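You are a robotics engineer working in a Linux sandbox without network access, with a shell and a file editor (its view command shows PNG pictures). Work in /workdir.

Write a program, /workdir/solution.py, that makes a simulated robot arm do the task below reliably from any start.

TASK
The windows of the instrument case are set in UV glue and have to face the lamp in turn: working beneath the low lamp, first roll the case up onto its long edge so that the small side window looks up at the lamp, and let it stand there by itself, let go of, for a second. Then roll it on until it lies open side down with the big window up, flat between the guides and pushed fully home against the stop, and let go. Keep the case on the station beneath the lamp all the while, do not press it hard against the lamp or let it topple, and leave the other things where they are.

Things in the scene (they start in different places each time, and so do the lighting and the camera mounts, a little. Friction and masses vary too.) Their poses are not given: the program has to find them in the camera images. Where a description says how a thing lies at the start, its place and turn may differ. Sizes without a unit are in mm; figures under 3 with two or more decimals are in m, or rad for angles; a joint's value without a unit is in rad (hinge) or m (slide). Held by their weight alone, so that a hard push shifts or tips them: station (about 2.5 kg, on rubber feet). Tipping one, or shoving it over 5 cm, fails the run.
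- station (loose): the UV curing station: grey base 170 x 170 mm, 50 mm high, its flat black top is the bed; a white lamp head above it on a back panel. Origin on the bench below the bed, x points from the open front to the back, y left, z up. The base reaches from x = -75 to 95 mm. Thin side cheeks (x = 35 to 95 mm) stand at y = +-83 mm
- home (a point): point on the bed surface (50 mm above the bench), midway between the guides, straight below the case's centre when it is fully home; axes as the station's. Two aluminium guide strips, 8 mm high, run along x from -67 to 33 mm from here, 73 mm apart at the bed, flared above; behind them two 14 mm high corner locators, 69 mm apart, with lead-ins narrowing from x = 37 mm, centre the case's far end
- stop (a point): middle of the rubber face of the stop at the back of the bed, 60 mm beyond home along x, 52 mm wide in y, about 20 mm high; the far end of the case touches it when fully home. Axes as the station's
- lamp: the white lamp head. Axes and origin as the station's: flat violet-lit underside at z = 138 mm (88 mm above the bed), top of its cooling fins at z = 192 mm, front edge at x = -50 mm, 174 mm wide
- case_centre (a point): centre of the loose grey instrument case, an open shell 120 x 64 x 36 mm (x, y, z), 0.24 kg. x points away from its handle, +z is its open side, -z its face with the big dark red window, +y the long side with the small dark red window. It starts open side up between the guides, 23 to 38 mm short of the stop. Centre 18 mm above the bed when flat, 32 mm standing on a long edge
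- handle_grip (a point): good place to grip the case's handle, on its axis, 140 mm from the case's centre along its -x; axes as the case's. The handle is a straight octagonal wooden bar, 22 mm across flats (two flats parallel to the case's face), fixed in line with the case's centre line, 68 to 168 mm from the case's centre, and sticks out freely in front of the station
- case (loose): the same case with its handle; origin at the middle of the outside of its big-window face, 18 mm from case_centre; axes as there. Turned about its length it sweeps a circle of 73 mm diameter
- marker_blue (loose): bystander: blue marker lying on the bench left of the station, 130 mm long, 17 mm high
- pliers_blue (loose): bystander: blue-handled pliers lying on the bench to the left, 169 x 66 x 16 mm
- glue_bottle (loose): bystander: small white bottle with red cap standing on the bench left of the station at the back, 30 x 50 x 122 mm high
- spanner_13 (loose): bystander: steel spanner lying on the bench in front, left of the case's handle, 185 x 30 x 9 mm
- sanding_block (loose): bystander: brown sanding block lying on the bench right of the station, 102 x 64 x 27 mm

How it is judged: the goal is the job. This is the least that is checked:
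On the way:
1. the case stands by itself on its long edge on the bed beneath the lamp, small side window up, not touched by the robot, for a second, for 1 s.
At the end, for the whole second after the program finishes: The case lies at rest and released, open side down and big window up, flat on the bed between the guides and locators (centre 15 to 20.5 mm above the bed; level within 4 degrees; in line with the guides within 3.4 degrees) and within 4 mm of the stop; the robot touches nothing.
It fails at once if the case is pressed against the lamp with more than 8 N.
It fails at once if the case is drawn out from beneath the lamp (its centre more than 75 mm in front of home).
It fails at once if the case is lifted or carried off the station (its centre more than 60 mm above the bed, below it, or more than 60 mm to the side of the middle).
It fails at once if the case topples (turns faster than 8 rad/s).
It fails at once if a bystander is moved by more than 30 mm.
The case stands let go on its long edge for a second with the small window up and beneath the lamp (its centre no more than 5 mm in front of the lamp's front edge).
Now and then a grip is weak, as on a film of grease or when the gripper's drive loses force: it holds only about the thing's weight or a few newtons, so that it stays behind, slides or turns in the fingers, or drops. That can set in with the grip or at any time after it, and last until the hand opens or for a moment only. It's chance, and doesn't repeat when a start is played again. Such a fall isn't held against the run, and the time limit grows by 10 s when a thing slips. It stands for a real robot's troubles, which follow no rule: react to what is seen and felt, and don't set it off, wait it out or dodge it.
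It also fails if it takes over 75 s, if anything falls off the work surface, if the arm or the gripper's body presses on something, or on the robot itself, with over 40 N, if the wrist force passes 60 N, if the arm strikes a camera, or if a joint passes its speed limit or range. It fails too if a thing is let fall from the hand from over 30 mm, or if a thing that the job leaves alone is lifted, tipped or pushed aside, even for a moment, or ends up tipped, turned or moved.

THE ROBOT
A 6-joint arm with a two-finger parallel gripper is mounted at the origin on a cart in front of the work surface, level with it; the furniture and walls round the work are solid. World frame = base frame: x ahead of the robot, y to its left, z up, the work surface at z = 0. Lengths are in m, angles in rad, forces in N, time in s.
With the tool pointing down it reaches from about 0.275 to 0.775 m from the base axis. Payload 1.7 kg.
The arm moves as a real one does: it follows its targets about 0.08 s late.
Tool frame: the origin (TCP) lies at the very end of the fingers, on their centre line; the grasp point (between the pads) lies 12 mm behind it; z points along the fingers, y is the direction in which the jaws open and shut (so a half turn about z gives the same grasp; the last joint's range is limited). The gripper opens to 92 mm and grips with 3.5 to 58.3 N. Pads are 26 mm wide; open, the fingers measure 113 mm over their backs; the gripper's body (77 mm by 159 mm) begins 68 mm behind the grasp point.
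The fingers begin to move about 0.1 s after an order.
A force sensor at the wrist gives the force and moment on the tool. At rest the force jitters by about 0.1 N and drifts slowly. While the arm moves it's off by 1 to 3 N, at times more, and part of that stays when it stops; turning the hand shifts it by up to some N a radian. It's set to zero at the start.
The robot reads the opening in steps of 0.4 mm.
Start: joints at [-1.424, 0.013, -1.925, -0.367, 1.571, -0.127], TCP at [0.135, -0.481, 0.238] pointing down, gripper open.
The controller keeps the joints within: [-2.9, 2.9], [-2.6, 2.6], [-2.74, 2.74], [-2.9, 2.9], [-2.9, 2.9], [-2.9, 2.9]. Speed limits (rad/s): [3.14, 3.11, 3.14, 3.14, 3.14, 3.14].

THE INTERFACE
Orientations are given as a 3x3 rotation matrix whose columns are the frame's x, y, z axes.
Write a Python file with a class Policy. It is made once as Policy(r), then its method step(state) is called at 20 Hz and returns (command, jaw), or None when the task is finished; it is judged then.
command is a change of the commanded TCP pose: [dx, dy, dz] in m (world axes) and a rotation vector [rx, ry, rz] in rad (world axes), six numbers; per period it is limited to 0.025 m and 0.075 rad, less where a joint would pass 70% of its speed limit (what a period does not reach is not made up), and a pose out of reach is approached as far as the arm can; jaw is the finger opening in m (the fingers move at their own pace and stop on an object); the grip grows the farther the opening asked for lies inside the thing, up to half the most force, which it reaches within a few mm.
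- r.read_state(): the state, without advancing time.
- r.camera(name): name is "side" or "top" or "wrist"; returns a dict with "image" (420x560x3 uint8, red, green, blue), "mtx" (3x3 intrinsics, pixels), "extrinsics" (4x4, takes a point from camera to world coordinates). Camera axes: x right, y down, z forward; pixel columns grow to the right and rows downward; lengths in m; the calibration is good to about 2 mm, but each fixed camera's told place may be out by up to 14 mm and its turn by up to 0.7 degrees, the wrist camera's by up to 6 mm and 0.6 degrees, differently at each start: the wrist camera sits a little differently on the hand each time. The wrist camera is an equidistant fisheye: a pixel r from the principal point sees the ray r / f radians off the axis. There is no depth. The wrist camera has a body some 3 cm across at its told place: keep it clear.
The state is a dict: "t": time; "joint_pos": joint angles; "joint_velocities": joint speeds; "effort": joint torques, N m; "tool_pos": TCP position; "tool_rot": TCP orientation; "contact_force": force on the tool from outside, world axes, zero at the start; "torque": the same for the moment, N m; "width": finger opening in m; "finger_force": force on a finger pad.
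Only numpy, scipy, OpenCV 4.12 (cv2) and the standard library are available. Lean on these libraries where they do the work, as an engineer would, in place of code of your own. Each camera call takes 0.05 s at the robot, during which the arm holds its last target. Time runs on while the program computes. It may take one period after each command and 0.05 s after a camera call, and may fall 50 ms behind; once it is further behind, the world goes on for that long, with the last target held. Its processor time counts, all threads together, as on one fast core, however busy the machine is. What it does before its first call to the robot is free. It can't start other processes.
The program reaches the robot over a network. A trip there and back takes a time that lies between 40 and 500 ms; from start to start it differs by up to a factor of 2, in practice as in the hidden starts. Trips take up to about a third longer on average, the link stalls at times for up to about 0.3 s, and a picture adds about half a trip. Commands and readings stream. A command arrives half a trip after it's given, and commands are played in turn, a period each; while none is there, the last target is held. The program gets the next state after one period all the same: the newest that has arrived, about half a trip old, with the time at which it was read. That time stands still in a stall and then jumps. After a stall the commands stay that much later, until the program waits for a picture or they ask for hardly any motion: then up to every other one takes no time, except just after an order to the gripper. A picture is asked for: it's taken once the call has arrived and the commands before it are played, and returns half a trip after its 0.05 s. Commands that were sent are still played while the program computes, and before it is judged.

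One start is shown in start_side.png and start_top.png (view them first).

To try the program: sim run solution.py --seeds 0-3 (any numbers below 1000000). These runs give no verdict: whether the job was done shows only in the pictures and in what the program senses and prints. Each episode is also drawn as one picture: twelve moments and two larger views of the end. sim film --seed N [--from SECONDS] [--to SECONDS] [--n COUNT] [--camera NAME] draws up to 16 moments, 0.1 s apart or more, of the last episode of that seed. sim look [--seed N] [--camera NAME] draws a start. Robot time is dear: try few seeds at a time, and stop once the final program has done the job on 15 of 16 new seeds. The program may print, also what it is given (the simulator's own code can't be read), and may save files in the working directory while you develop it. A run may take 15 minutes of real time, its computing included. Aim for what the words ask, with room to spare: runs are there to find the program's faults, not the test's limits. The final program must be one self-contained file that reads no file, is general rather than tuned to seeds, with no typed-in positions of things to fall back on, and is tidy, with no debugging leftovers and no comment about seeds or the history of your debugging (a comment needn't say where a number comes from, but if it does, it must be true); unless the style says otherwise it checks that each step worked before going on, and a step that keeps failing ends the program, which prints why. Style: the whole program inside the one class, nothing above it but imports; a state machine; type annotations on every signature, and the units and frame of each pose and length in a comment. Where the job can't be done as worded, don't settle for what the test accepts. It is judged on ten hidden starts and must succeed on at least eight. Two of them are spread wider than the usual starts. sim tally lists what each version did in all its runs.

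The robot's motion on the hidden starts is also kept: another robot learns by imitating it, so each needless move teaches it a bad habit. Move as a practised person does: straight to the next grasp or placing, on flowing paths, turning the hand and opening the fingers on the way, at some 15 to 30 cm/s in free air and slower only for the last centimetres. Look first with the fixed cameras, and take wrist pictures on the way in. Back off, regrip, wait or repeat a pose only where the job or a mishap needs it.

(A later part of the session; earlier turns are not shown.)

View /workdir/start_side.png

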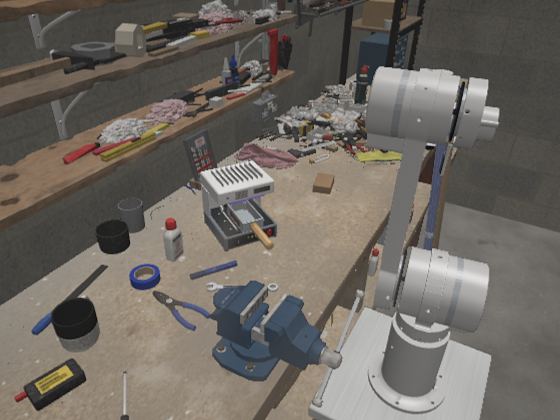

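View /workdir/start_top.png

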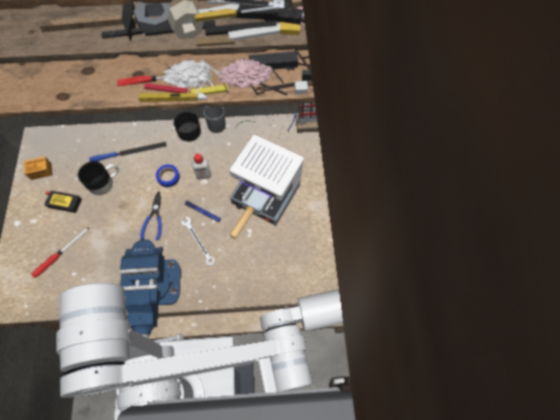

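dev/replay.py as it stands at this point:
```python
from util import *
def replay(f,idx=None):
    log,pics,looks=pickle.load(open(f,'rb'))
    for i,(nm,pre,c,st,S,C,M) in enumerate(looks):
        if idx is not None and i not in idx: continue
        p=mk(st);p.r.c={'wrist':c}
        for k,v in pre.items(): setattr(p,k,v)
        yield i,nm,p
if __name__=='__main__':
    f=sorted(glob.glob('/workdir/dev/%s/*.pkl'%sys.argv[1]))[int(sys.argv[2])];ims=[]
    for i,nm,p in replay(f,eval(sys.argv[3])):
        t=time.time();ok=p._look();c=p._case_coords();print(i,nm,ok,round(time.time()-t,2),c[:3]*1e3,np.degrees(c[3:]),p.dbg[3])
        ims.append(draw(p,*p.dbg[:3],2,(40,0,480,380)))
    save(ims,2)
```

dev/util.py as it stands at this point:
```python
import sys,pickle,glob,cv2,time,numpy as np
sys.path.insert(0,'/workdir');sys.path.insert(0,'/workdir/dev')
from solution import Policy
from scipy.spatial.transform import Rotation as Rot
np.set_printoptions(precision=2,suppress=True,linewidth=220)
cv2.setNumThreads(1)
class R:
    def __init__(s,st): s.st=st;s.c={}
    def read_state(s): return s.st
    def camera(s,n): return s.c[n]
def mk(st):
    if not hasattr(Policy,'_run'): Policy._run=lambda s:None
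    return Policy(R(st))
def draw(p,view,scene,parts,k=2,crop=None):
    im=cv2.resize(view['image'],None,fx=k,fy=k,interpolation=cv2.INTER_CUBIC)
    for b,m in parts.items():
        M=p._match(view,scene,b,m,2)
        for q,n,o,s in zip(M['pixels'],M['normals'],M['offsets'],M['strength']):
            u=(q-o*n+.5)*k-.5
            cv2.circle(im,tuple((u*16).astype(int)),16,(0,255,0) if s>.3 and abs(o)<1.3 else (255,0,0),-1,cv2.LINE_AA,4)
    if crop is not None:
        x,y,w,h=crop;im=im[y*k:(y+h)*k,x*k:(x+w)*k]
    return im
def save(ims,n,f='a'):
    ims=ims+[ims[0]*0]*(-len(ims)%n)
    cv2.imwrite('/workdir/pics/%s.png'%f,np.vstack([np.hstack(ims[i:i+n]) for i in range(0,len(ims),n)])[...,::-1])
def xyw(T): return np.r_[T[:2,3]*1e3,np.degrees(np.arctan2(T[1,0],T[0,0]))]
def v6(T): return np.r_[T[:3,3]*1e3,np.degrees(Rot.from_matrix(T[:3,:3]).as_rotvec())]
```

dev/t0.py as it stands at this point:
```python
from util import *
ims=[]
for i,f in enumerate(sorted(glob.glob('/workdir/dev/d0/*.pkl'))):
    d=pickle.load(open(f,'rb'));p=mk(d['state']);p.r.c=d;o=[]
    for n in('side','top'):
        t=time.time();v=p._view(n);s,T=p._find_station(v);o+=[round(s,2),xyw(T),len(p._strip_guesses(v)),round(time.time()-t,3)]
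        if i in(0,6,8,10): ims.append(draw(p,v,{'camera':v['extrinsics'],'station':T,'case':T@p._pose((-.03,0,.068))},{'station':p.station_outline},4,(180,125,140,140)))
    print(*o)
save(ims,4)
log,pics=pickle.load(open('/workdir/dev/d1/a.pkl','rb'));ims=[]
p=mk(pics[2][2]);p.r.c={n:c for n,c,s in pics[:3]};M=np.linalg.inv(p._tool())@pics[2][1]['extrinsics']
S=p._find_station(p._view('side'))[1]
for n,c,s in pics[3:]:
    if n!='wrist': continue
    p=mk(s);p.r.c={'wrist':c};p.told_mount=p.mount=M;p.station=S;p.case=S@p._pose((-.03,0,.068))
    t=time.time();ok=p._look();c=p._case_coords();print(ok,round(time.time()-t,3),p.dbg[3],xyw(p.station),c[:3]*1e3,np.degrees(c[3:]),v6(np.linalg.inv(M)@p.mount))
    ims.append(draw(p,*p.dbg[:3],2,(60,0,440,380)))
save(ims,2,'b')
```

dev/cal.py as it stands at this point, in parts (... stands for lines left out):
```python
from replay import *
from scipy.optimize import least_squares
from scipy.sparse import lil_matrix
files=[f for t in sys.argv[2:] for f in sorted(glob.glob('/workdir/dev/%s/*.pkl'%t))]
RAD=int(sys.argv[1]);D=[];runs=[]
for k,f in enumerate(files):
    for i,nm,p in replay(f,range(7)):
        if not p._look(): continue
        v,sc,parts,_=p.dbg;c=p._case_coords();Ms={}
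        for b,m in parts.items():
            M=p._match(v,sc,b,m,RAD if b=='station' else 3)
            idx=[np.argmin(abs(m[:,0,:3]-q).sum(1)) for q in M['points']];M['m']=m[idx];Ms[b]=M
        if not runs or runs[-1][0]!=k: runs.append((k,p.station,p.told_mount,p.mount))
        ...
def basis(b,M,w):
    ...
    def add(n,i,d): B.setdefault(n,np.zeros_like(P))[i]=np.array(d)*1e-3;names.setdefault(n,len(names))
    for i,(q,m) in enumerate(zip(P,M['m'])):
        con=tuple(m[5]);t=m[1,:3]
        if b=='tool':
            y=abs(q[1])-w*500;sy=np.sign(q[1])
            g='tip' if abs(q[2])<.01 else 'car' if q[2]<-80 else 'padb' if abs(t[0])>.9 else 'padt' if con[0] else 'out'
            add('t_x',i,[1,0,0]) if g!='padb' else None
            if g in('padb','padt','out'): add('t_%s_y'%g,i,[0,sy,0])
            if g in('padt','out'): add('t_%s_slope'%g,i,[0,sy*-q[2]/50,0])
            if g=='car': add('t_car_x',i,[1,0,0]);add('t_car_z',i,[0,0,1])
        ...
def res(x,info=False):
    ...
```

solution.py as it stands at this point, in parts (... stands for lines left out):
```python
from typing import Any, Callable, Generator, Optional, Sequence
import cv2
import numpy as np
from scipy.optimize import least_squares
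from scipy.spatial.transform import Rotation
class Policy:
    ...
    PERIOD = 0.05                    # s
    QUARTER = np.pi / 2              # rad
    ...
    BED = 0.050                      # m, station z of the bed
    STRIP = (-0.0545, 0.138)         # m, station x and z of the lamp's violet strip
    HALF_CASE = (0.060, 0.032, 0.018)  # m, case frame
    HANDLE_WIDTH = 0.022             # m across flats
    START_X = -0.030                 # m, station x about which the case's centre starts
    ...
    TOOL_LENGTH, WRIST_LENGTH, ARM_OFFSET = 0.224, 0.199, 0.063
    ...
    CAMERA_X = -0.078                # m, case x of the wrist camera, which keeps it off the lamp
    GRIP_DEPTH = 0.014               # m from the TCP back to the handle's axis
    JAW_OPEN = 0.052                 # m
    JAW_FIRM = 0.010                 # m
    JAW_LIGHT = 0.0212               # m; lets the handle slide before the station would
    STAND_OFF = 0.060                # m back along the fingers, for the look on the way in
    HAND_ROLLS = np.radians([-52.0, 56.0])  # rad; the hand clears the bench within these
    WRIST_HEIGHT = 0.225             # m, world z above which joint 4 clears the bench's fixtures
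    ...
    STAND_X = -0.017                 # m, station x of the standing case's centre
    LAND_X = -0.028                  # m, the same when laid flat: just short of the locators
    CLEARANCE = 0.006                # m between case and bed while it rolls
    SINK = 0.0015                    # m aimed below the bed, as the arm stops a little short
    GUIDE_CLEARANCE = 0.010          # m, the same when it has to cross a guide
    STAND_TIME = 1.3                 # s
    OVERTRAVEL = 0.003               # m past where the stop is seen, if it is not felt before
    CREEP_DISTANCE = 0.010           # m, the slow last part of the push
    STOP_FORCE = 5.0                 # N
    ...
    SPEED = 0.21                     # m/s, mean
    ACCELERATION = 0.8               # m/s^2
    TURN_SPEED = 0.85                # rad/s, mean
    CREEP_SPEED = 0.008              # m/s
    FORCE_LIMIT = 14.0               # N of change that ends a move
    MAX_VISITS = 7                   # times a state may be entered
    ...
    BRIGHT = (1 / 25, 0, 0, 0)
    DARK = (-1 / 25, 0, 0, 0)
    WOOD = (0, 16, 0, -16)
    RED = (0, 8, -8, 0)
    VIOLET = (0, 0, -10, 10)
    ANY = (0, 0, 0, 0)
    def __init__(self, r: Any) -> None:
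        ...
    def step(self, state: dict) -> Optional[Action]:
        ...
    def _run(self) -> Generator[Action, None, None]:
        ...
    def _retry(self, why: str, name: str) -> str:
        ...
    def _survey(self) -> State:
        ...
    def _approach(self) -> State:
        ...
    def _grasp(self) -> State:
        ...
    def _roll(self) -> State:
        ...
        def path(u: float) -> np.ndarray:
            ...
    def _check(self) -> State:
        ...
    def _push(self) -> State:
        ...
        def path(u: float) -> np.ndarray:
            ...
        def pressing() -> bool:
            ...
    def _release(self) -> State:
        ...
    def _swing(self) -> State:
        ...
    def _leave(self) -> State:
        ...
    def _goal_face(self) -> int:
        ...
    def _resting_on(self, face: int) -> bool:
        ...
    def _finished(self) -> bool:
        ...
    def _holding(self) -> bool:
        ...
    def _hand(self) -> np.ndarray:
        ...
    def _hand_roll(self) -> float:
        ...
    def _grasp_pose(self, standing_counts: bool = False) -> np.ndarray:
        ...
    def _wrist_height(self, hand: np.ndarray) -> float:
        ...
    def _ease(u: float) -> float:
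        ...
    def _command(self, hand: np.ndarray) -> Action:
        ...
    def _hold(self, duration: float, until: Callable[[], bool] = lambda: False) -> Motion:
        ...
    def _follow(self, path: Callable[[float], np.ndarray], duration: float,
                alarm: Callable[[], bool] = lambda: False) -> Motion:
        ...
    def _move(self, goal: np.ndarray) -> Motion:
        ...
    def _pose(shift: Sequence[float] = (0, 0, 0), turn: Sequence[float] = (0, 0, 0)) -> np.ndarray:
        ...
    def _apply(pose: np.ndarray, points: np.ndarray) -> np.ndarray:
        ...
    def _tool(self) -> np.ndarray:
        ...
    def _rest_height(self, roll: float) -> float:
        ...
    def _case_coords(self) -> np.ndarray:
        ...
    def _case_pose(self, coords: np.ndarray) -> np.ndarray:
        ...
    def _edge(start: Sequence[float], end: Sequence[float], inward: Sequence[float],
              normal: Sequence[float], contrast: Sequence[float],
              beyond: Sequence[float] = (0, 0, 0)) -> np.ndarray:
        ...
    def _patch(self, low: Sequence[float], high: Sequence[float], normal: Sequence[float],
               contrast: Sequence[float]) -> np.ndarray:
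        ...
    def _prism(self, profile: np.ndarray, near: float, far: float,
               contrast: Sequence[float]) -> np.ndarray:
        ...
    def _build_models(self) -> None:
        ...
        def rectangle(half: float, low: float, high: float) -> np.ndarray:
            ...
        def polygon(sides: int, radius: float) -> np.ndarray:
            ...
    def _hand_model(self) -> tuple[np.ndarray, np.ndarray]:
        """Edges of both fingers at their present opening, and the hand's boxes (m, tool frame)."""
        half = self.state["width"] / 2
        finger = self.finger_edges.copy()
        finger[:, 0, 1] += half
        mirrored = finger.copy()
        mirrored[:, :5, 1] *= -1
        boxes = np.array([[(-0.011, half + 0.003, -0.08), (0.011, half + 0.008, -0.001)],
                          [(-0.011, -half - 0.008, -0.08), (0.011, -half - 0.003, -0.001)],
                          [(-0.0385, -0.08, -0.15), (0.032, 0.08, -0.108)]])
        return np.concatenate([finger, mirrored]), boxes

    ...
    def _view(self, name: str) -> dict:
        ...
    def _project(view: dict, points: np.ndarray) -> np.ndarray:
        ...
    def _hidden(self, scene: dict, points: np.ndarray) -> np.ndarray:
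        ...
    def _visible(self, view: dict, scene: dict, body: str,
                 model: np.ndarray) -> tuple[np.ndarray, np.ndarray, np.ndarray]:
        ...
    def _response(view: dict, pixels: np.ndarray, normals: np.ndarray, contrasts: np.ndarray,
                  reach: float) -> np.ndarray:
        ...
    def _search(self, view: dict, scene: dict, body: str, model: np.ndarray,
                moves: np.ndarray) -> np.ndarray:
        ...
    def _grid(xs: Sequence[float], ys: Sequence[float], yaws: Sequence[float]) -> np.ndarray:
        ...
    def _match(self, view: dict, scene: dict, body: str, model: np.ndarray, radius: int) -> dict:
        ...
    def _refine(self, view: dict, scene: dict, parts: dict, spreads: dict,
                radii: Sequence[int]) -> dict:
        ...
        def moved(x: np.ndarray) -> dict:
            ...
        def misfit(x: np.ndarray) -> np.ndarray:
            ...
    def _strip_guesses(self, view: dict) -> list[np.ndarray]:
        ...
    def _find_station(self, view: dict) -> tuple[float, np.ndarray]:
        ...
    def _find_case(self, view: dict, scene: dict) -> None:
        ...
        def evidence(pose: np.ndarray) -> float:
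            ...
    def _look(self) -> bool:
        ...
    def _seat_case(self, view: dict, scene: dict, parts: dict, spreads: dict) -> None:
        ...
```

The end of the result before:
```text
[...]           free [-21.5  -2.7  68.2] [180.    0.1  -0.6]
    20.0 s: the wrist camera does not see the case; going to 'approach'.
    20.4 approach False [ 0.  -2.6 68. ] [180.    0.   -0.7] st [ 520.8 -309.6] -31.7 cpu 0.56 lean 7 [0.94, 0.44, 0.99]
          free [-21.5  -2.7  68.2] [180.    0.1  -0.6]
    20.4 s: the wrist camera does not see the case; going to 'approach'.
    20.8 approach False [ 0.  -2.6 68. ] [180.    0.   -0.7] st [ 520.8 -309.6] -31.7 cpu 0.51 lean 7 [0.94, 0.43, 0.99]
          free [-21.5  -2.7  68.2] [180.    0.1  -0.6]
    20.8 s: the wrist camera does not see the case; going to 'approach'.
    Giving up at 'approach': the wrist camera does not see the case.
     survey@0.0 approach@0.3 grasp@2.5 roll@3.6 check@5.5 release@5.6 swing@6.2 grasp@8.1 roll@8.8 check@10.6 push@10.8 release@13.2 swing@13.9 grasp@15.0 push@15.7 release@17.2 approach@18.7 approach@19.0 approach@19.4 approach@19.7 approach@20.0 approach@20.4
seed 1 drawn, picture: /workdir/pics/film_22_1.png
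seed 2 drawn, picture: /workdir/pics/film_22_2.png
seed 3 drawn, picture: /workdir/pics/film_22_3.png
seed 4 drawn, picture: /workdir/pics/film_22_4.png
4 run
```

```bash
cd /workdir; cat > dev/tr.py <<'E'
import pickle,glob,sys,numpy as np
np.set_printoptions(precision=1,suppress=True,linewidth=200,floatmode='fixed')
f=glob.glob('/workdir/dev/r*/*%s.pkl'%sys.argv[1])[0];log,_,looks=pickle.load(open(f,'rb'));S=looks[1][4];R=S[:3,:3]
for nm,s,T,j in log:
    if float(sys.argv[2])<s['t']<float(sys.argv[3]): print(nm,'%.2f'%s['t'],(T[:3,3]-S[:3,3])@R*1e3,(s['tool_pos']-S[:3,3])@R*1e3,s['contact_force']@R,s['torque']@R*10,round(j*1e3,1),round(s['width']*1e3,1),round(s['finger_force'],1))
E
python3 dev/tr.py 380187 11.1 13.6;python3 dev/tr.py 380187 15.3 18; python3 dev/tr.py 210245 10.7 13.6; cd dev; python3 - <<'E'
from replay import *
ims=[]
for k,idx in (('380187',[4,6]),('353915',[4,7]),('210245',[4,6])):
  for i,nm,p in replay(glob.glob('/workdir/dev/r2/*%s.pkl'%k)[0],idx):
    p._look();ims.append(draw(p,*p.dbg[:3],2,(40,0,480,300)))
save(ims,2)
E
```

View /workdir/pics/a.png

```text
roll 11.12 [-142.9    8.8   56.8] [-143.2    8.5   59.4] [-2.6 -1.8  1.5] [-4.7  2.1  0.5] 10.0 21.9 29.1
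push 11.18 [-142.2    8.8   56.8] [-143.1    8.7   58.5] [-3.9 -2.5  3.9] [-1.4  2.2  2.2] 21.2 21.9 29.1
push 11.55 [-141.2    8.8   56.8] [-142.7    8.9   57.5] [-5.9 -3.7  7.0] [-0.5  3.3  4.7] 21.2 21.9 29.2
push 11.60 [-139.9    8.8   56.8] [-142.7    8.9   57.5] [-5.9 -3.8  6.9] [-0.6  3.2  4.7] 21.2 21.9 29.2
push 11.65 [-138.3    8.8   56.8] [-142.6    8.9   57.5] [-5.3 -2.4  6.0] [0.4 3.3 4.4] 21.2 21.9 29.1
push 11.70 [-136.5    8.8   56.8] [-142.1    8.8   57.7] [-5.6 -0.6  5.6] [2.0 3.9 6.2] 21.2 21.9 29.2
push 11.75 [-134.4    8.8   56.8] [-141.2    8.6   57.8] [-5.7  1.0  6.0] [3.7 4.4 8.2] 21.2 21.9 26.8
push 11.80 [-132.3    8.8   56.8] [-139.9    8.2   57.7] [-6.1  1.3  6.4] [5.2 4.2 9.3] 21.2 21.9 26.5
push 11.85 [-130.1    8.9   56.8] [-138.1    7.7   57.8] [-5.1  1.1  6.6] [5.4 4.2 9.3] 21.2 21.9 26.5
push 11.90 [-127.8    8.9   56.8] [-136.2    7.4   57.7] [-6.2  0.7  6.8] [4.8 4.6 9.0] 21.2 21.9 26.5
push 11.95 [-125.6    8.9   56.8] [-134.1    7.2   57.8] [-6.4  0.5  8.2] [5.2 5.1 9.3] 21.2 21.9 26.5
push 12.00 [-123.5    8.9   56.8] [-131.9    7.0   57.8] [-6.8 -0.1  7.9] [5.2 5.6 9.3] 21.2 21.9 26.5
push 12.05 [-121.6    8.9   56.8] [-129.6    6.9   57.8] [-6.5  0.1  7.2] [4.9 5.7 8.9] 21.2 21.9 26.5
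push 12.10 [-121.6    8.9   56.8] [-127.5    7.0   57.8] [-20.3   0.4  12.8] [12.9 21.2 26.5] 21.2 21.9 26.0
push 12.15 [-121.6    8.9   56.8] [-125.5    7.2   57.8] [-8.2  0.9  8.1] [ 7.2  5.9 11.7] 21.2 21.9 26.5
push 12.20 [-121.6    8.9   56.8] [-123.2    7.1   57.9] [-5.7  0.3  7.2] [5.1 5.5 9.4] 21.2 21.9 26.6
push 12.25 [-121.6    8.9   56.8] [-121.5    7.0   57.9] [-5.2  0.6  6.0] [4.5 5.3 8.6] 21.2 21.9 26.5
push 12.30 [-121.6    8.9   56.8] [-120.8    6.9   57.9] [-6.3  0.4  7.0] [5.2 5.6 9.5] 21.2 21.9 26.5
push 12.35 [-121.6    8.9   56.8] [-120.9    7.0   57.9] [-6.6  0.2  7.3] [5.3 5.5 9.8] 21.2 21.9 26.5
push 12.40 [-121.6    8.9   56.8] [-120.9    7.0   57.8] [-6.7  0.2  7.3] [5.3 5.5 9.8] 21.2 21.9 26.5
push 12.45 [-121.6    8.9   56.8] [-120.9    6.9   57.9] [-6.7  0.2  7.2] [5.3 5.4 9.8] 21.2 21.9 26.5
push 12.50 [-121.6    8.9   56.8] [-120.9    7.0   57.8] [-6.6  0.1  7.2] [5.3 5.5 9.8] 21.2 21.9 26.5
push 12.55 [-121.6    8.9   56.8] [-120.9    6.9   57.8] [-6.7  0.1  7.2] [ 5.4  5.5 10.0] 21.2 21.9 26.5
push 12.60 [-121.6    8.9   56.8] [-120.8    7.0   57.9] [-6.7  0.1  7.2] [5.3 5.4 9.9] 21.2 21.9 26.5
push 12.65 [-121.6    8.9   56.8] [-120.8    6.9   57.9] [-6.7  0.2  7.2] [5.3 5.5 9.8] 21.2 21.9 26.5
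push 12.70 [-121.6    8.9   56.8] [-120.9    7.0   57.8] [-6.6  0.2  7.3] [5.3 5.5 9.9] 21.2 21.9 26.5
push 12.75 [-121.6    8.9   56.8] [-120.8    6.9   57.9] [-6.7  0.2  7.2] [5.4 5.4 9.9] 21.2 21.9 26.5
push 12.80 [-121.6    8.9   56.8] [-120.9    6.9   57.9] [-6.6  0.3  7.2] [5.3 5.4 9.9] 21.2 21.9 26.5
push 12.85 [-121.6    8.9   56.8] [-120.8    7.0   57.9] [-6.7  0.2  7.3] [5.3 5.4 9.9] 21.2 21.9 26.5
push 12.90 [-121.6    8.9   56.8] [-120.8    6.9   57.9] [-6.7  0.2  7.3] [5.3 5.4 9.9] 21.2 21.9 26.5
push 12.95 [-121.6    8.9   56.8] [-120.9    7.0   57.8] [-6.6  0.2  7.3] [5.3 5.4 9.8] 21.2 21.9 26.5
push 13.00 [-121.6    8.9   56.8] [-120.8    6.9   57.9] [-6.6  0.2  7.2] [5.3 5.5 9.9] 21.2 21.9 26.5
push 13.05 [-121.6    8.9   56.8] [-120.9    7.0   57.8] [-6.7  0.3  7.3] [5.3 5.4 9.9] 21.2 21.9 26.5
release 13.10 [-121.6    8.9   56.8] [-120.9    7.0   57.9] [-6.7  0.2  7.3] [5.4 5.5 9.9] 21.5 21.9 26.5
release 13.15 [-121.6    8.9   56.8] [-120.9    7.0   57.8] [-6.6  0.3  7.3] [5.3 5.4 9.8] 22.5 21.9 26.5
release 13.20 [-121.6    8.9   56.8] [-120.8    7.0   57.9] [-6.7  0.3  7.2] [5.3 5.4 9.8] 23.5 21.9 26.5
release 13.25 [-121.6    8.9   56.8] [-120.9    7.0   57.9] [-6.8  0.2  7.4] [5.3 5.5 9.9] 24.5 21.9 26.5
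release 13.30 [-121.6    8.9   56.8] [-120.8    6.9   57.9] [-6.8  0.3  7.4] [5.5 5.5 9.9] 52.0 21.9 18.5
release 13.35 [-121.6    8.9   56.8] [-120.9    6.9   57.8] [-1.2  0.3  2.2] [-0.5  1.5  1.8] 52.0 22.3 1.1
release 13.40 [-121.6    8.9   56.8] [-120.9    7.0   57.8] [ 0.5 -0.0  1.1] [-3.4  0.5 -0.4] 52.0 22.7 0.3
release 13.45 [-121.6    8.9   56.8] [-121.0    6.9   57.6] [-0.2 -0.4  0.1] [-4.6  1.2  0.0] 52.0 23.5 0.0
release 13.50 [-121.6    8.9   56.8] [-121.1    7.1   57.5] [ 0.0 -0.1  0.0] [-4.6  1.2 -0.0] 52.0 26.2 0.0
release 13.55 [-121.6    8.9   56.8] [-121.2    7.5   57.5] [-0.2 -0.1  0.0] [-4.5  1.2  0.0] 52.0 35.0 0.0
grasp 15.32 [-121.3    7.3   58.3] [-121.0    7.0   58.8] [-0.3  0.2  0.3] [-4.5  1.1 -0.1] 10.0 52.0 0.0
grasp 15.38 [-121.3    7.3   58.3] [-121.2    7.0   58.6] [-0.4  0.3  0.1] [-4.5  1.2  0.0] 10.0 52.0 0.0
grasp 15.43 [-121.3    7.3   58.3] [-121.3    7.1   58.6] [-0.0  0.2  0.1] [-4.5  1.1  0.0] 10.0 50.0 0.0
grasp 15.47 [-121.3    7.3   58.3] [-121.3    7.1   58.6] [-0.1  0.1  0.2] [-4.6  1.2  0.0] 10.0 41.2 0.0
grasp 15.53 [-121.3    7.3   58.3] [-121.3    7.1   58.6] [-0.0  0.1  0.2] [-4.6  1.1 -0.0] 10.0 29.3 0.0
push 15.57 [-120.9    7.3   58.3] [-121.4    7.1   58.6] [ 0.5  0.5 -0.8] [-5.7  0.5 -0.5] 21.2 21.9 29.2
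push 15.62 [-120.5    7.3   58.3] [-121.3    7.1   58.6] [ 0.5  0.2 -0.8] [-5.8  0.6 -0.4] 21.2 21.9 29.1
push 15.68 [-120.1    7.3   58.3] [-121.3    7.1   58.6] [ 0.5  0.4 -0.9] [-5.9  0.6 -0.4] 21.2 21.9 29.1
push 15.72 [-119.7    7.3   58.3] [-121.3    7.1   58.6] [ 0.5  0.2 -0.9] [-5.9  0.5 -0.5] 21.2 21.9 29.1
push 15.78 [-119.3    7.3   58.3] [-121.3    7.1   58.6] [ 0.4  0.5 -0.8] [-5.6  0.5 -0.1] 21.2 21.9 29.1
push 15.82 [-118.9    7.3   58.3] [-121.3    7.1   58.6] [-0.5  0.6 -0.5] [-5.1  1.4  1.2] 21.2 21.9 26.9
push 15.88 [-118.5    7.3   58.3] [-121.1    7.0   58.7] [-1.7  0.7 -0.7] [-5.3  3.2  2.6] 21.2 21.9 26.6
push 15.93 [-118.1    7.3   58.3] [-120.5    6.8   59.1] [-1.0  1.4 -1.1] [-5.9  4.0  2.3] 21.2 21.9 26.6
push 15.97 [-117.7    7.3   58.3] [-119.7    6.5   59.5] [ 0.0  0.9 -2.0] [-6.5  4.8  1.9] 21.2 21.9 26.7
push 16.02 [-117.2    7.3   58.3] [-118.9    6.2   59.7] [-0.0  1.1 -2.1] [-6.6  5.4  2.3] 21.2 21.9 26.6
push 16.07 [-116.8    7.3   58.3] [-118.3    6.1   59.7] [-0.6  1.5 -2.2] [-5.7  5.2  3.3] 21.2 21.9 26.6
push 16.12 [-116.4    7.3   58.3] [-117.9    5.9   59.5] [-1.2  1.9 -1.8] [-4.3  4.8  5.1] 21.2 21.9 26.6
push 16.18 [-116.0    7.3   58.3] [-117.5    5.8   59.3] [-1.9  2.3 -1.2] [-2.7  4.4  6.9] 21.2 21.9 26.6
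push 16.23 [-115.6    7.3   58.3] [-117.1    5.7   59.1] [-1.8  2.6 -0.6] [-2.0  4.1  7.7] 21.2 21.9 26.6
push 16.27 [-115.2    7.3   58.3] [-116.6    5.9   59.0] [-1.8  2.3 -0.7] [-2.3  3.8  7.3] 21.2 21.9 26.6
push 16.32 [-114.8    7.3   58.3] [-116.2    6.1   59.0] [-1.5  2.3 -0.4] [-2.8  3.8  6.4] 21.2 21.9 26.6
push 16.38 [-114.4    7.3   58.3] [-115.7    6.2   59.0] [-1.4  1.8 -0.8] [-3.4  3.7  5.7] 21.2 21.9 26.6
push 16.43 [-114.0    7.3   58.3] [-115.3    6.3   59.0] [-1.6  1.6 -0.9] [-3.6  4.0  5.4] 21.2 21.9 26.6
push 16.48 [-114.0    7.3   58.3] [-115.2    6.6   58.6] [-5.4  0.9 -0.6] [-3.8  7.4 10.0] 21.2 21.9 26.7
push 16.52 [-114.0    7.3   58.3] [-115.2    6.7   58.3] [-16.4  -2.6   7.8] [ 2.0 18.2 23.3] 21.2 21.9 26.4
push 16.57 [-114.0    7.3   58.3] [-115.0    6.8   58.3] [-16.6  -1.6   8.3] [ 3.8 18.2 23.7] 21.2 21.9 26.5
push 16.62 [-114.0    7.3   58.3] [-114.9    6.8   58.3] [-16.4  -1.1   7.9] [ 3.6 17.6 23.0] 21.2 21.9 26.6
push 16.68 [-114.0    7.3   58.3] [-114.8    6.8   58.4] [-16.2  -1.2   7.7] [ 3.4 17.6 22.7] 21.2 21.9 26.6
push 16.73 [-114.0    7.3   58.3] [-114.8    6.9   58.3] [-16.1  -1.3   7.6] [ 3.2 17.6 22.6] 21.2 21.9 26.6
push 16.77 [-114.0    7.3   58.3] [-114.8    6.8   58.3] [-16.1  -1.2   7.6] [ 3.2 17.6 22.7] 21.2 21.9 26.6
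push 16.82 [-114.0    7.3   58.3] [-114.8    6.8   58.3] [-16.2  -1.3   7.7] [ 3.1 17.5 22.6] 21.2 21.9 26.6
push 16.88 [-114.0    7.3   58.3] [-114.8    6.8   58.3] [-16.1  -1.3   7.7] [ 3.1 17.5 22.6] 21.2 21.9 26.6
push 16.93 [-114.0    7.3   58.3] [-114.8    6.8   58.3] [-16.1  -1.3   7.6] [ 3.2 17.6 22.6] 21.2 21.9 26.6
push 16.98 [-114.0    7.3   58.3] [-114.8    6.8   58.3] [-16.0  -1.3   7.6] [ 3.1 17.5 22.6] 21.2 21.9 26.6
push 17.02 [-114.0    7.3   58.3] [-114.8    6.8   58.3] [-16.1  -1.3   7.6] [ 3.2 17.6 22.7] 21.2 21.9 26.6
push 17.07 [-114.0    7.3   58.3] [-114.8    6.8   58.3] [-16.0  -1.3   7.7] [ 3.2 17.5 22.6] 21.2 21.9 26.6
push 17.12 [-114.0    7.3   58.3] [-114.8    6.8   58.3] [-16.0  -1.3   7.5] [ 3.2 17.6 22.6] 21.2 21.9 26.6
push 17.18 [-114.0    7.3   58.3] [-114.8    6.8   58.3] [-16.1  -1.3   7.6] [ 3.2 17.5 22.6] 21.2 21.9 26.6
push 17.23 [-114.0    7.3   58.3] [-114.8    6.8   58.3] [-16.1  -1.2   7.6] [ 3.2 17.5 22.6] 21.2 21.9 26.6
push 17.27 [-114.0    7.3   58.3] [-114.8    6.8   58.3] [-16.1  -1.3   7.6] [ 3.2 17.5 22.6] 21.2 21.9 26.6
push 17.32 [-114.0    7.3   58.3] [-114.7    6.8   58.3] [-16.1  -1.2   7.6] [ 3.1 17.5 22.6] 21.2 21.9 26.6
push 17.38 [-114.0    7.3   58.3] [-114.8    6.9   58.3] [-16.1  -1.2   7.7] [ 3.2 17.5 22.7] 21.2 21.9 26.6
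push 17.43 [-114.0    7.3   58.3] [-114.8    6.8   58.3] [-16.1  -1.3   7.6] [ 3.2 17.5 22.6] 21.2 21.9 26.6
release 17.48 [-114.0    7.3   58.3] [-114.8    6.8   58.3] [-16.0  -1.2   7.6] [ 3.2 17.6 22.6] 21.5 21.9 26.6
release 17.52 [-114.0    7.3   58.3] [-114.8    6.8   58.3] [-16.1  -1.3   7.5] [ 3.1 17.5 22.7] 22.5 21.9 26.6
release 17.57 [-114.0    7.3   58.3] [-114.8    6.8   58.3] [-16.1  -1.2   7.6] [ 3.2 17.5 22.7] 23.5 21.9 26.6
release 17.62 [-114.0    7.3   58.3] [-114.8    6.9   58.3] [-16.0  -1.3   7.6] [ 3.2 17.6 22.6] 24.5 21.9 26.6
release 17.68 [-114.0    7.3   58.3] [-114.8    6.9   58.3] [-16.1  -1.2   7.7] [ 3.5 17.6 22.8] 52.0 21.9 18.5
release 17.73 [-114.0    7.3   58.3] [-114.6    6.8   58.4] [-0.1 -0.1 -0.3] [-4.6  1.3  0.1] 52.0 21.9 0.0
release 17.77 [-114.0    7.3   58.3] [-113.9    6.5   58.9] [-0.1 -0.4 -0.4] [-4.6  1.1 -0.1] 52.0 22.7 0.0
release 17.82 [-114.0    7.3   58.3] [-113.2    6.3   59.3] [0.1 0.2 0.3] [-4.6  1.1 -0.1] 52.0 23.5 0.0
release 17.88 [-114.0    7.3   58.3] [-113.0    6.2   59.4] [-0.1 -0.1  0.2] [-4.5  1.1 -0.1] 52.0 26.2 0.0
release 17.93 [-114.0    7.3   58.3] [-113.0    6.2   59.4] [-0.2 -0.2  0.1] [-4.5  1.2 -0.1] 52.0 35.0 0.0
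release 17.98 [-114.0    7.3   58.3] [-113.0    6.3   59.3] [-0.3 -0.3  0.3] [-4.6  1.2  0.0] 52.0 45.4 0.0
push 10.95 [-150.0    9.3   56.7] [-151.8    8.7   57.3] [-4.1 -3.4  5.7] [-0.7  1.5  2.7] 21.2 21.9 29.1
push 11.00 [-148.6    9.3   56.7] [-151.7    8.7   57.3] [-4.8 -3.2  5.7] [-0.5  2.3  3.7] 21.2 21.9 29.1
push 11.05 [-146.9    9.3   56.7] [-151.5    8.7   57.4] [-4.9 -1.3  5.5] [1.2 2.4 4.2] 21.2 21.9 29.1
push 11.10 [-145.1    9.3   56.7] [-150.8    8.5   57.5] [-5.8  0.3  5.8] [4.2 3.4 7.4] 21.2 21.9 27.9
push 11.15 [-143.0    9.3   56.7] [-149.8    8.1   57.4] [-5.6  1.5  6.6] [6.7 3.3 9.6] 21.2 21.9 26.5
push 11.20 [-140.8    9.3   56.7] [-148.3    7.7   57.4] [-6.1  1.6  6.8] [ 7.7  3.3 10.2] 21.2 21.9 26.5
push 11.25 [-138.5    9.3   56.7] [-146.5    7.4   57.4] [-6.6  1.0  7.1] [ 7.3  3.6 10.1] 21.2 21.9 26.5
push 11.30 [-136.2    9.3   56.7] [-144.5    7.2   57.3] [-1.5  2.3  2.2] [2.1 0.9 3.4] 21.2 21.9 16.4
push 11.35 [-133.9    9.3   56.7] [-142.2    7.1   57.3] [-0.9  1.5  1.6] [1.1 0.1 1.9] 21.2 21.9 7.6
push 11.40 [-131.8    9.3   56.7] [-139.7    7.2   57.3] [-0.9  2.2  1.4] [-0.0  0.4  1.8] 21.2 21.9 7.0
push 11.45 [-129.7    9.3   56.7] [-137.4    7.4   57.1] [-0.3  2.2  0.7] [-1.2  0.5  1.6] 21.2 21.9 6.9
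push 11.50 [-127.9    9.3   56.7] [-135.0    7.6   57.0] [ 0.5  1.1 -0.5] [-3.3  0.7  1.4] 21.2 21.9 6.9
push 11.55 [-126.3    9.3   56.7] [-132.7    7.8   56.9] [-0.7  0.2 -0.7] [-5.0  0.8  1.3] 21.2 21.9 6.9
push 11.60 [-125.1    9.3   56.7] [-130.6    8.1   56.8] [-0.5 -0.1 -1.2] [-5.2  1.0  1.1] 21.2 21.9 6.9
push 11.65 [-124.2    9.3   56.7] [-128.7    8.3   56.8] [-0.0  0.2 -1.0] [-5.5  1.2  0.8] 21.2 21.9 6.9
push 11.70 [-123.7    9.3   56.7] [-127.0    8.5   56.7] [-0.2 -0.2 -1.5] [-6.0  1.5  0.5] 21.2 21.9 6.9
push 11.75 [-123.3    9.3   56.7] [-125.6    8.7   56.8] [-0.0  0.0 -1.3] [-6.3  1.7  0.3] 21.2 21.9 6.9
push 11.80 [-122.9    9.3   56.7] [-124.6    8.7   56.8] [ 0.3 -0.4 -1.2] [-6.5  1.8  0.1] 21.2 21.9 6.9
push 11.85 [-122.5    9.3   56.7] [-123.9    8.8   56.8] [-0.0 -1.0 -1.0] [-6.9  2.0  0.0] 21.2 21.9 6.9
push 11.90 [-122.1    9.3   56.7] [-123.5    8.9   56.8] [-0.2 -1.1 -1.1] [-7.0  2.1 -0.0] 21.2 21.9 6.9
push 11.95 [-121.7    9.3   56.7] [-123.2    9.0   56.9] [-0.2 -0.8 -1.0] [-7.1  2.3 -0.1] 21.2 21.9 6.9
push 12.00 [-121.3    9.3   56.7] [-122.8    9.0   57.0] [ 0.1 -0.9 -1.3] [-7.2  2.3 -0.2] 21.2 21.9 6.9
push 12.05 [-120.9    9.3   56.7] [-122.4    9.0   57.0] [-0.1 -1.0 -1.5] [-7.3  2.3 -0.2] 21.2 21.9 6.9
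push 12.10 [-120.5    9.3   56.7] [-121.9    9.0   57.1] [-0.1 -1.0 -1.4] [-7.2  2.3 -0.2] 21.2 21.9 6.9
push 12.15 [-120.5    9.3   56.7] [-121.4    9.0   57.1] [-0.3 -1.0 -1.3] [-7.2  2.4 -0.2] 21.2 21.9 6.9
push 12.20 [-120.5    9.3   56.7] [-120.9    9.0   57.2] [-0.3 -0.6 -1.4] [-7.2  2.4 -0.2] 21.2 21.9 6.9
push 12.25 [-120.5    9.3   56.7] [-120.5    9.0   57.2] [-0.2 -0.4 -1.6] [-7.3  2.4 -0.3] 21.2 21.9 6.9
push 12.30 [-120.5    9.3   56.7] [-120.3    9.0   57.2] [-0.3 -1.0 -1.5] [-7.0  2.4 -0.3] 21.2 21.9 6.9
push 12.35 [-120.5    9.3   56.7] [-120.3    9.0   57.2] [-0.1 -0.9 -1.2] [-7.2  2.3 -0.4] 21.2 21.9 6.9
push 12.40 [-120.5    9.3   56.7] [-120.3    9.0   57.2] [-0.1 -1.0 -1.2] [-7.2  2.3 -0.4] 21.2 21.9 6.9
push 12.45 [-120.5    9.3   56.7] [-120.3    9.1   57.2] [-0.1 -1.0 -1.2] [-7.2  2.3 -0.3] 21.2 21.9 6.9
push 12.50 [-120.5    9.3   56.7] [-120.3    9.0   57.2] [-0.1 -0.9 -1.2] [-7.2  2.3 -0.5] 21.2 21.9 6.9
push 12.55 [-120.5    9.3   56.7] [-120.3    9.0   57.2] [-0.1 -0.9 -1.2] [-7.2  2.3 -0.5] 21.2 21.9 6.9
push 12.60 [-120.5    9.3   56.7] [-120.3    9.0   57.2] [-0.1 -0.9 -1.2] [-7.2  2.2 -0.4] 21.2 21.9 6.9
push 12.65 [-120.5    9.3   56.7] [-120.3    9.1   57.1] [-0.1 -0.9 -1.2] [-7.2  2.3 -0.5] 21.2 21.9 6.9
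push 12.70 [-120.5    9.3   56.7] [-120.3    9.0   57.2] [-0.2 -1.0 -1.1] [-7.1  2.3 -0.5] 21.2 21.9 6.9
push 12.75 [-120.5    9.3   56.7] [-120.3    9.1   57.2] [-0.2 -1.0 -1.1] [-7.3  2.3 -0.4] 21.2 21.9 6.9
push 12.80 [-120.5    9.3   56.7] [-120.3    9.1   57.2] [ 0.0 -0.7 -1.6] [-7.4  2.2 -0.5] 21.2 21.9 6.9
push 12.85 [-120.5    9.3   56.7] [-120.3    9.0   57.1] [-0.0 -0.7 -1.6] [-7.4  2.2 -0.5] 21.2 21.9 6.9
push 12.90 [-120.5    9.3   56.7] [-120.3    9.1   57.2] [ 0.0 -0.7 -1.6] [-7.4  2.1 -0.6] 21.2 21.9 6.9
push 12.95 [-120.5    9.3   56.7] [-120.3    9.1   57.2] [-0.0 -0.7 -1.7] [-7.5  2.2 -0.6] 21.2 21.9 6.9
push 13.00 [-120.5    9.3   56.7] [-120.3    9.1   57.1] [-0.0 -0.7 -1.6] [-7.4  2.2 -0.5] 21.2 21.9 6.9
push 13.05 [-120.5    9.3   56.7] [-120.3    9.1   57.2] [-0.0 -0.7 -1.6] [-7.5  2.3 -0.6] 21.2 21.9 6.9
push 13.10 [-120.5    9.3   56.7] [-120.3    9.1   57.2] [-0.0 -0.6 -1.7] [-7.4  2.3 -0.5] 21.2 21.9 6.9
release 13.15 [-120.5    9.3   56.7] [-120.3    9.1   57.2] [-0.0 -0.7 -1.7] [-7.5  2.2 -0.5] 21.5 21.9 6.9
release 13.20 [-120.5    9.3   56.7] [-120.3    9.1   57.2] [ 0.1 -0.7 -1.6] [-7.4  2.2 -0.5] 22.5 21.9 6.9
release 13.25 [-120.5    9.3   56.7] [-120.2    9.1   57.2] [-0.0 -0.6 -1.6] [-7.5  2.2 -0.5] 23.5 21.9 6.9
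release 13.30 [-120.5    9.3   56.7] [-120.3    9.1   57.2] [-0.0 -0.7 -1.6] [-7.5  2.3 -0.5] 24.5 21.9 6.9
release 13.35 [-120.5    9.3   56.7] [-120.3    9.1   57.2] [ 0.0 -0.7 -1.7] [-7.5  2.3 -0.5] 52.0 21.9 6.9
release 13.40 [-120.5    9.3   56.7] [-120.2    9.1   57.3] [-0.2 -0.1 -0.8] [-5.5  1.5  0.4] 52.0 22.3 0.3
release 13.45 [-120.5    9.3   56.7] [-120.1    9.3   57.3] [ 0.4  0.3 -0.3] [-4.6  0.7 -0.1] 52.0 23.1 0.0
release 13.50 [-120.5    9.3   56.7] [-120.2    9.4   57.3] [ 0.3  0.1 -0.5] [-4.6  0.6 -0.1] 52.0 23.9 0.0
release 13.55 [-120.5    9.3   56.7] [-120.1    9.4   57.3] [ 0.4  0.2 -0.4] [-4.6  0.7 -0.1] 52.0 30.0 0.0
```

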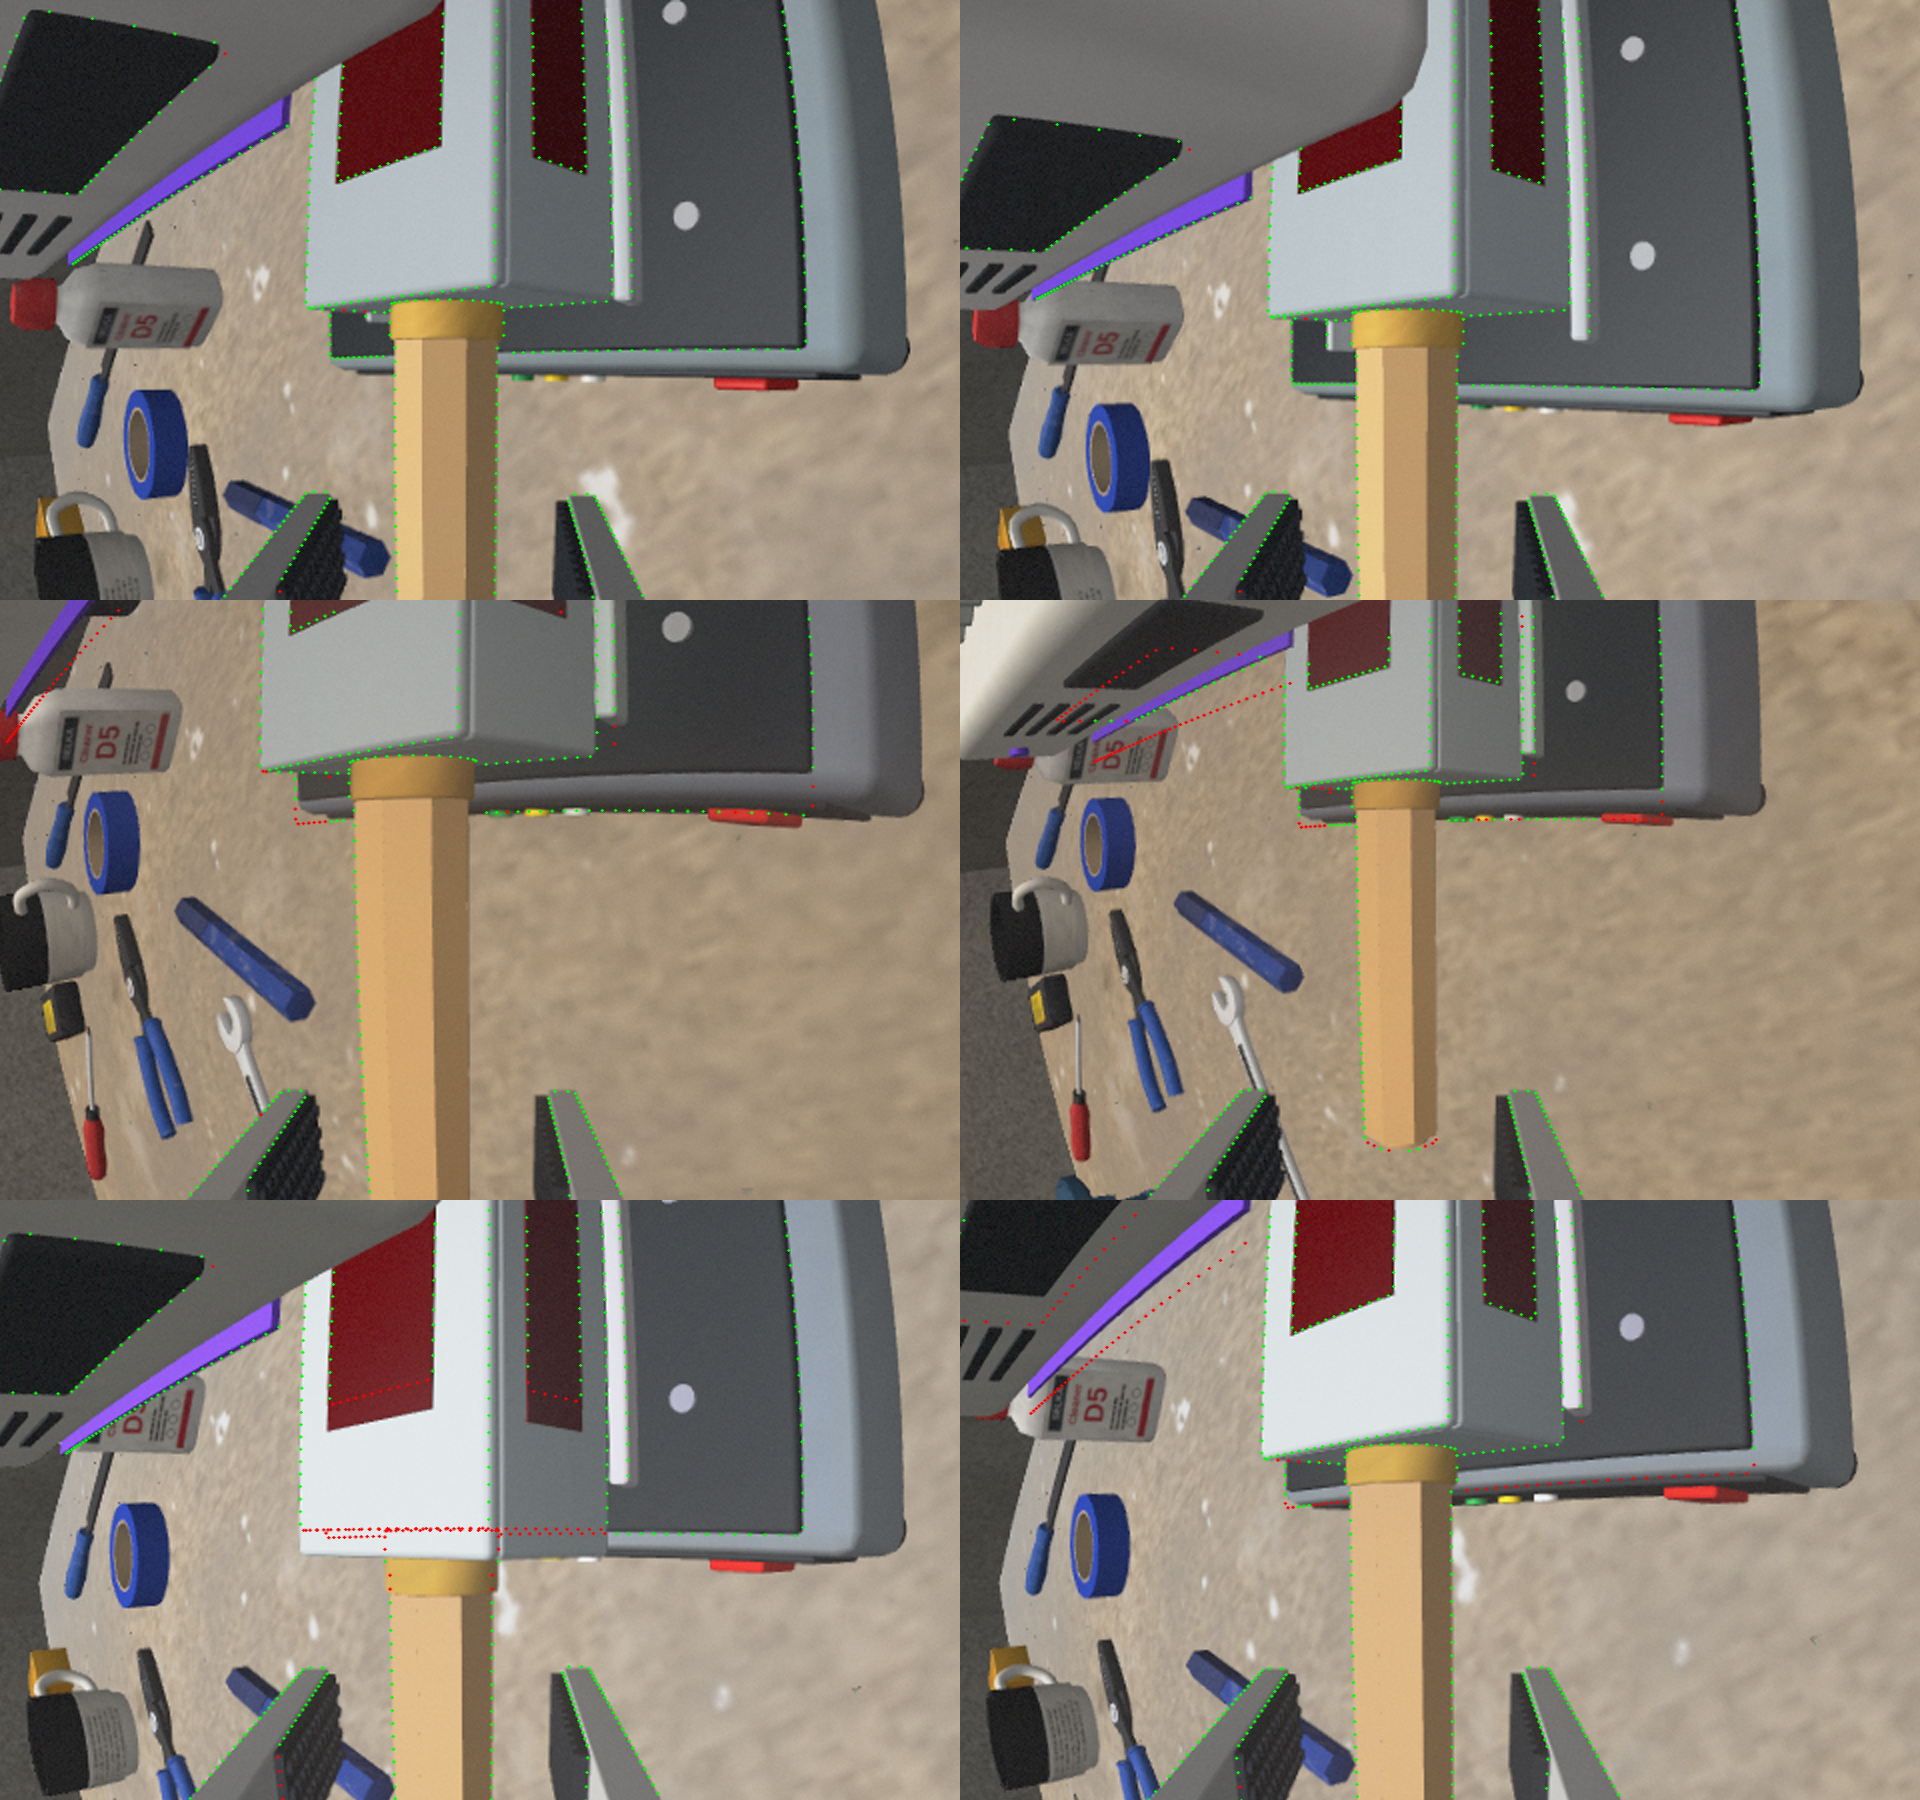

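```bash
cd /workdir; sed -i 's/\[(-0.0385, -0.08, -0.15), (0.032, 0.08, -0.108)\]/[(-0.0385, -0.08, -0.15), (0.0385, 0.08, -0.128)]/' solution.py
mkdir -p dev/rd; cd dev; python3 - <<'E'
from util import *
log,pics=pickle.load(open('/workdir/dev/d1/a.pkl','rb'))
p=mk(pics[2][2]);p.r.c={n:c for n,c,s in pics[:3]};M=np.linalg.inv(p._tool())@pics[2][1]['extrinsics']
S=p._find_station(p._view('side'))[1];L=[]
for n,c,s in pics[3:]:
    if n=='wrist': L.append(('approach',dict(station=S,case=S@p._pose((-.03,0,.068)),mount=M,told_mount=M,calibrated=False),c,s,0,0,0))
pickle.dump((0,0,[L[i] for i in (0,3,1,5)]),open('rd/1.pkl','wb'))
E
sed -i "s/replay(f,range(7))/replay(f,range(4))/; s/'car' if q\[2\]<-80/'gr' if q[2]<-87 else 'car' if q[2]<-80/; s/if g=='car': add('t_car_x',i,\[1,0,0\]);add('t_car_z',i,\[0,0,1\])/if g in('car','gr'): add('t_%s_x'%g,i,[1,0,0]);add('t_%s_z'%g,i,[0,0,1])/; s/r=\[d\*1.0\]/r=[d*.7]/" cal.py; rm -f r1/*7993922.pkl; time OMP_NUM_THREADS=4 python3 cal.py 5 rd r1 r2
```

```text
0 approach [-26.12   1.47  68.  ] [-0.    0.    0.62] [-0. -0.  0.] in tool [ 44.24   0.9  122.7 ] [0.34, 0.46, 0.43]
0 approach [-26.51   1.63  68.  ] [0.   0.   0.66] [-0. -0.  0.] in tool [42.02  7.95 57.65] [0.27, 0.38, 0.36]
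0 approach [-25.81   1.68  68.  ] [-0.    0.    0.83] [0. 0. 0.] in tool [44.88 -0.78 93.19] [0.26, 0.42, 0.4]
0 approach [-27.     1.61  68.  ] [-0.    0.    0.23] [-0.  0. -0.] in tool [42.8   6.06 94.64] [0.34, 0.49, 0.52]
1 approach [-26.29   1.69  68.  ] [0.  0.  0.9] [ 0.  0. -0.] in tool [ 9.04  3.77 54.4 ] [0.3, 0.29, 0.48]
1 check [-16.41  -0.95  83.86] [90.88  0.78  0.74] [-0.01  0.   -0.  ] in tool [ -4.07  -0.29 -15.09] [0.34, 0.58, 0.39]
1 swing [-17.04  -2.51  82.  ] [90.    0.   -0.06] [ 0. -0.  0.] in tool [ -6.6    1.27 -13.28] [0.29, 0.36, 0.36]
1 check [-30.51  -2.01  68.34] [179.78   0.54   0.29] [ 0. -0.  0.] in tool [ -5.27  -0.21 -14.82] [0.34, 0.31, 0.37]
2 approach [-36.88  -0.49  68.  ] [-0.    0.   -0.46] [-0. -0.  0.] in tool [-4.99 -8.84 39.39] [0.25, 0.33, 0.36]
2 check [-18.32  -1.39  81.48] [90.43  0.08 -0.21] [-0.  0. -0.] in tool [ 11.12  -0.21 -12.63] [0.31, 0.41, 0.39]
2 swing [-17.11  -2.37  82.  ] [90. -0. -0.] [ 0. -0.  0.] in tool [ 12.48  -0.04 -13.05] [0.26, 0.39, 0.44]
2 check [-27.93  -0.95  67.64] [179.95   0.34   0.21] [-0.  0. -0.] in tool [ 11.06  -0.15 -14.05] [0.29, 0.36, 0.34]
3 approach [-31.52  -1.88  68.  ] [-0.    0.    1.12] [ 0. -0.  0.] in tool [32.87  2.39 51.09] [0.29, 0.24, 0.36]
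3 check [-16.25  -2.49  82.08] [90.17  0.63 -0.06] [-0.  0.  0.] in tool [ 22.16  -0.14 -13.89] [0.35, 0.42, 0.42]
3 swing [-16.42  -2.84  82.  ] [90.    0.    0.14] [ 0. -0.  0.] in tool [ 22.07   0.65 -13.77] [0.31, 0.34, 0.47]
3 check [-28.95  -1.34  67.38] [180.46   0.07   0.18] [-0.  0. -0.] in tool [ 21.42  -0.19 -14.38] [0.36, 0.44, 0.36]
4 approach [-29.33   0.99  68.  ] [-0.    0.   -0.68] [ 0.  0. -0.] in tool [-12.62   7.06  53.42] [0.24, 0.26, 0.46]
4 check [-18.18   0.69  80.81] [90.29  0.32  0.25] [-0.01 -0.   -0.  ] in tool [ -7.71  -0.34 -13.88] [0.31, 0.6, 0.48]
4 swing [-6.18 -1.86 82.  ] [-90.    -0.    -0.16] [ 0. -0.  0.] in tool [  3.87  -0.12 -12.84] [0.23, 0.4, 0.38]
4 check [-28.4   -0.75  67.69] [179.79  -0.07  -0.09] [-0. -0.  0.] in tool [ -8.1   -0.2  -15.11] [0.29, 0.41, 0.28]
5 approach [-29.27  -0.83  68.  ] [-0.    0.   -0.47] [ 0.  0. -0.] in tool [14.22 -2.18 48.95] [0.28, 0.38, 0.34]
5 check [-15.98  -0.97  82.11] [90.51  0.68  0.55] [-0.  0. -0.] in tool [  1.32  -0.24 -14.05] [0.36, 0.5, 0.36]
5 swing [-16.09  -2.53  82.  ] [90.    0.    0.07] [ 0. -0.  0.] in tool [ -0.14   0.62 -13.1 ] [0.27, 0.37, 0.46]
5 check [-29.07  -1.5   67.9 ] [179.81  -0.19  -0.22] [-0.  0. -0.] in tool [ -0.27  -0.26 -13.66] [0.36, 0.28, 0.41]
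[ 546.77 -316.47  -33.02] [-1.64 -2.52  1.83  0.03  0.17  0.35]
[ 547.24 -316.62  -33.02] [-1.91 -2.69  1.62 -0.05  0.25  0.29]
[ 600.64 -261.15  -23.23] [-0.13  0.62  3.26 -0.01  0.19  0.08]
[ 561.52 -337.03  -24.11] [ 4.27 -1.29  1.3   0.09  0.12  0.15]
[ 563.91 -283.61  -31.7 ] [ 0.09 -3.5  -1.1  -0.21 -0.23 -0.22]
[ 520.95 -309.37  -31.77] [ 0.36  3.44 -3.35  0.03  0.07  0.27]
{'c_any_y31.5': 0.04, 'c_any_z17.2': -0.0, 'c_red_x31.7': 0.02, 'c_red_x34.5': 0.03, 'c_red_y17.6': -0.11, 'c_red_y32': -0.04, 'c_red_z18': 0.11, 'c_red_z7.8': -0.01, 'f_r': -0.18, 'f_x': 0.01, 'h_end': 0.08, 'h_r': 0.05, 's_br_y43.3': -0.21, 's_br_z57.7': 0.21, 's_dark_x-55.8': 0.07, 's_dark_y-18.8': 0.54, 's_dark_y-71.2': -0.92, 's_dark_y75.3': -0.91, 's_dark_z151.3': -0.2, 's_dark_z167.7': 0.33, 's_dark_z49.2': -2.18, 's_v_x-54.5': 0.68, 's_v_z136.5': -1.39, 't_car_x': -0.19, 't_car_z': -0.39, 't_gr_x': -0.21, 't_gr_z': -0.54, 't_out_slope': -0.08, 't_out_y': 0.29, 't_padb_y': 0.44, 't_padt_slope': 0.15, 't_padt_y': 0.04, 't_x': -0.88}

real	2m51.792s
user	3m18.048s
sys	0m1.841s
```

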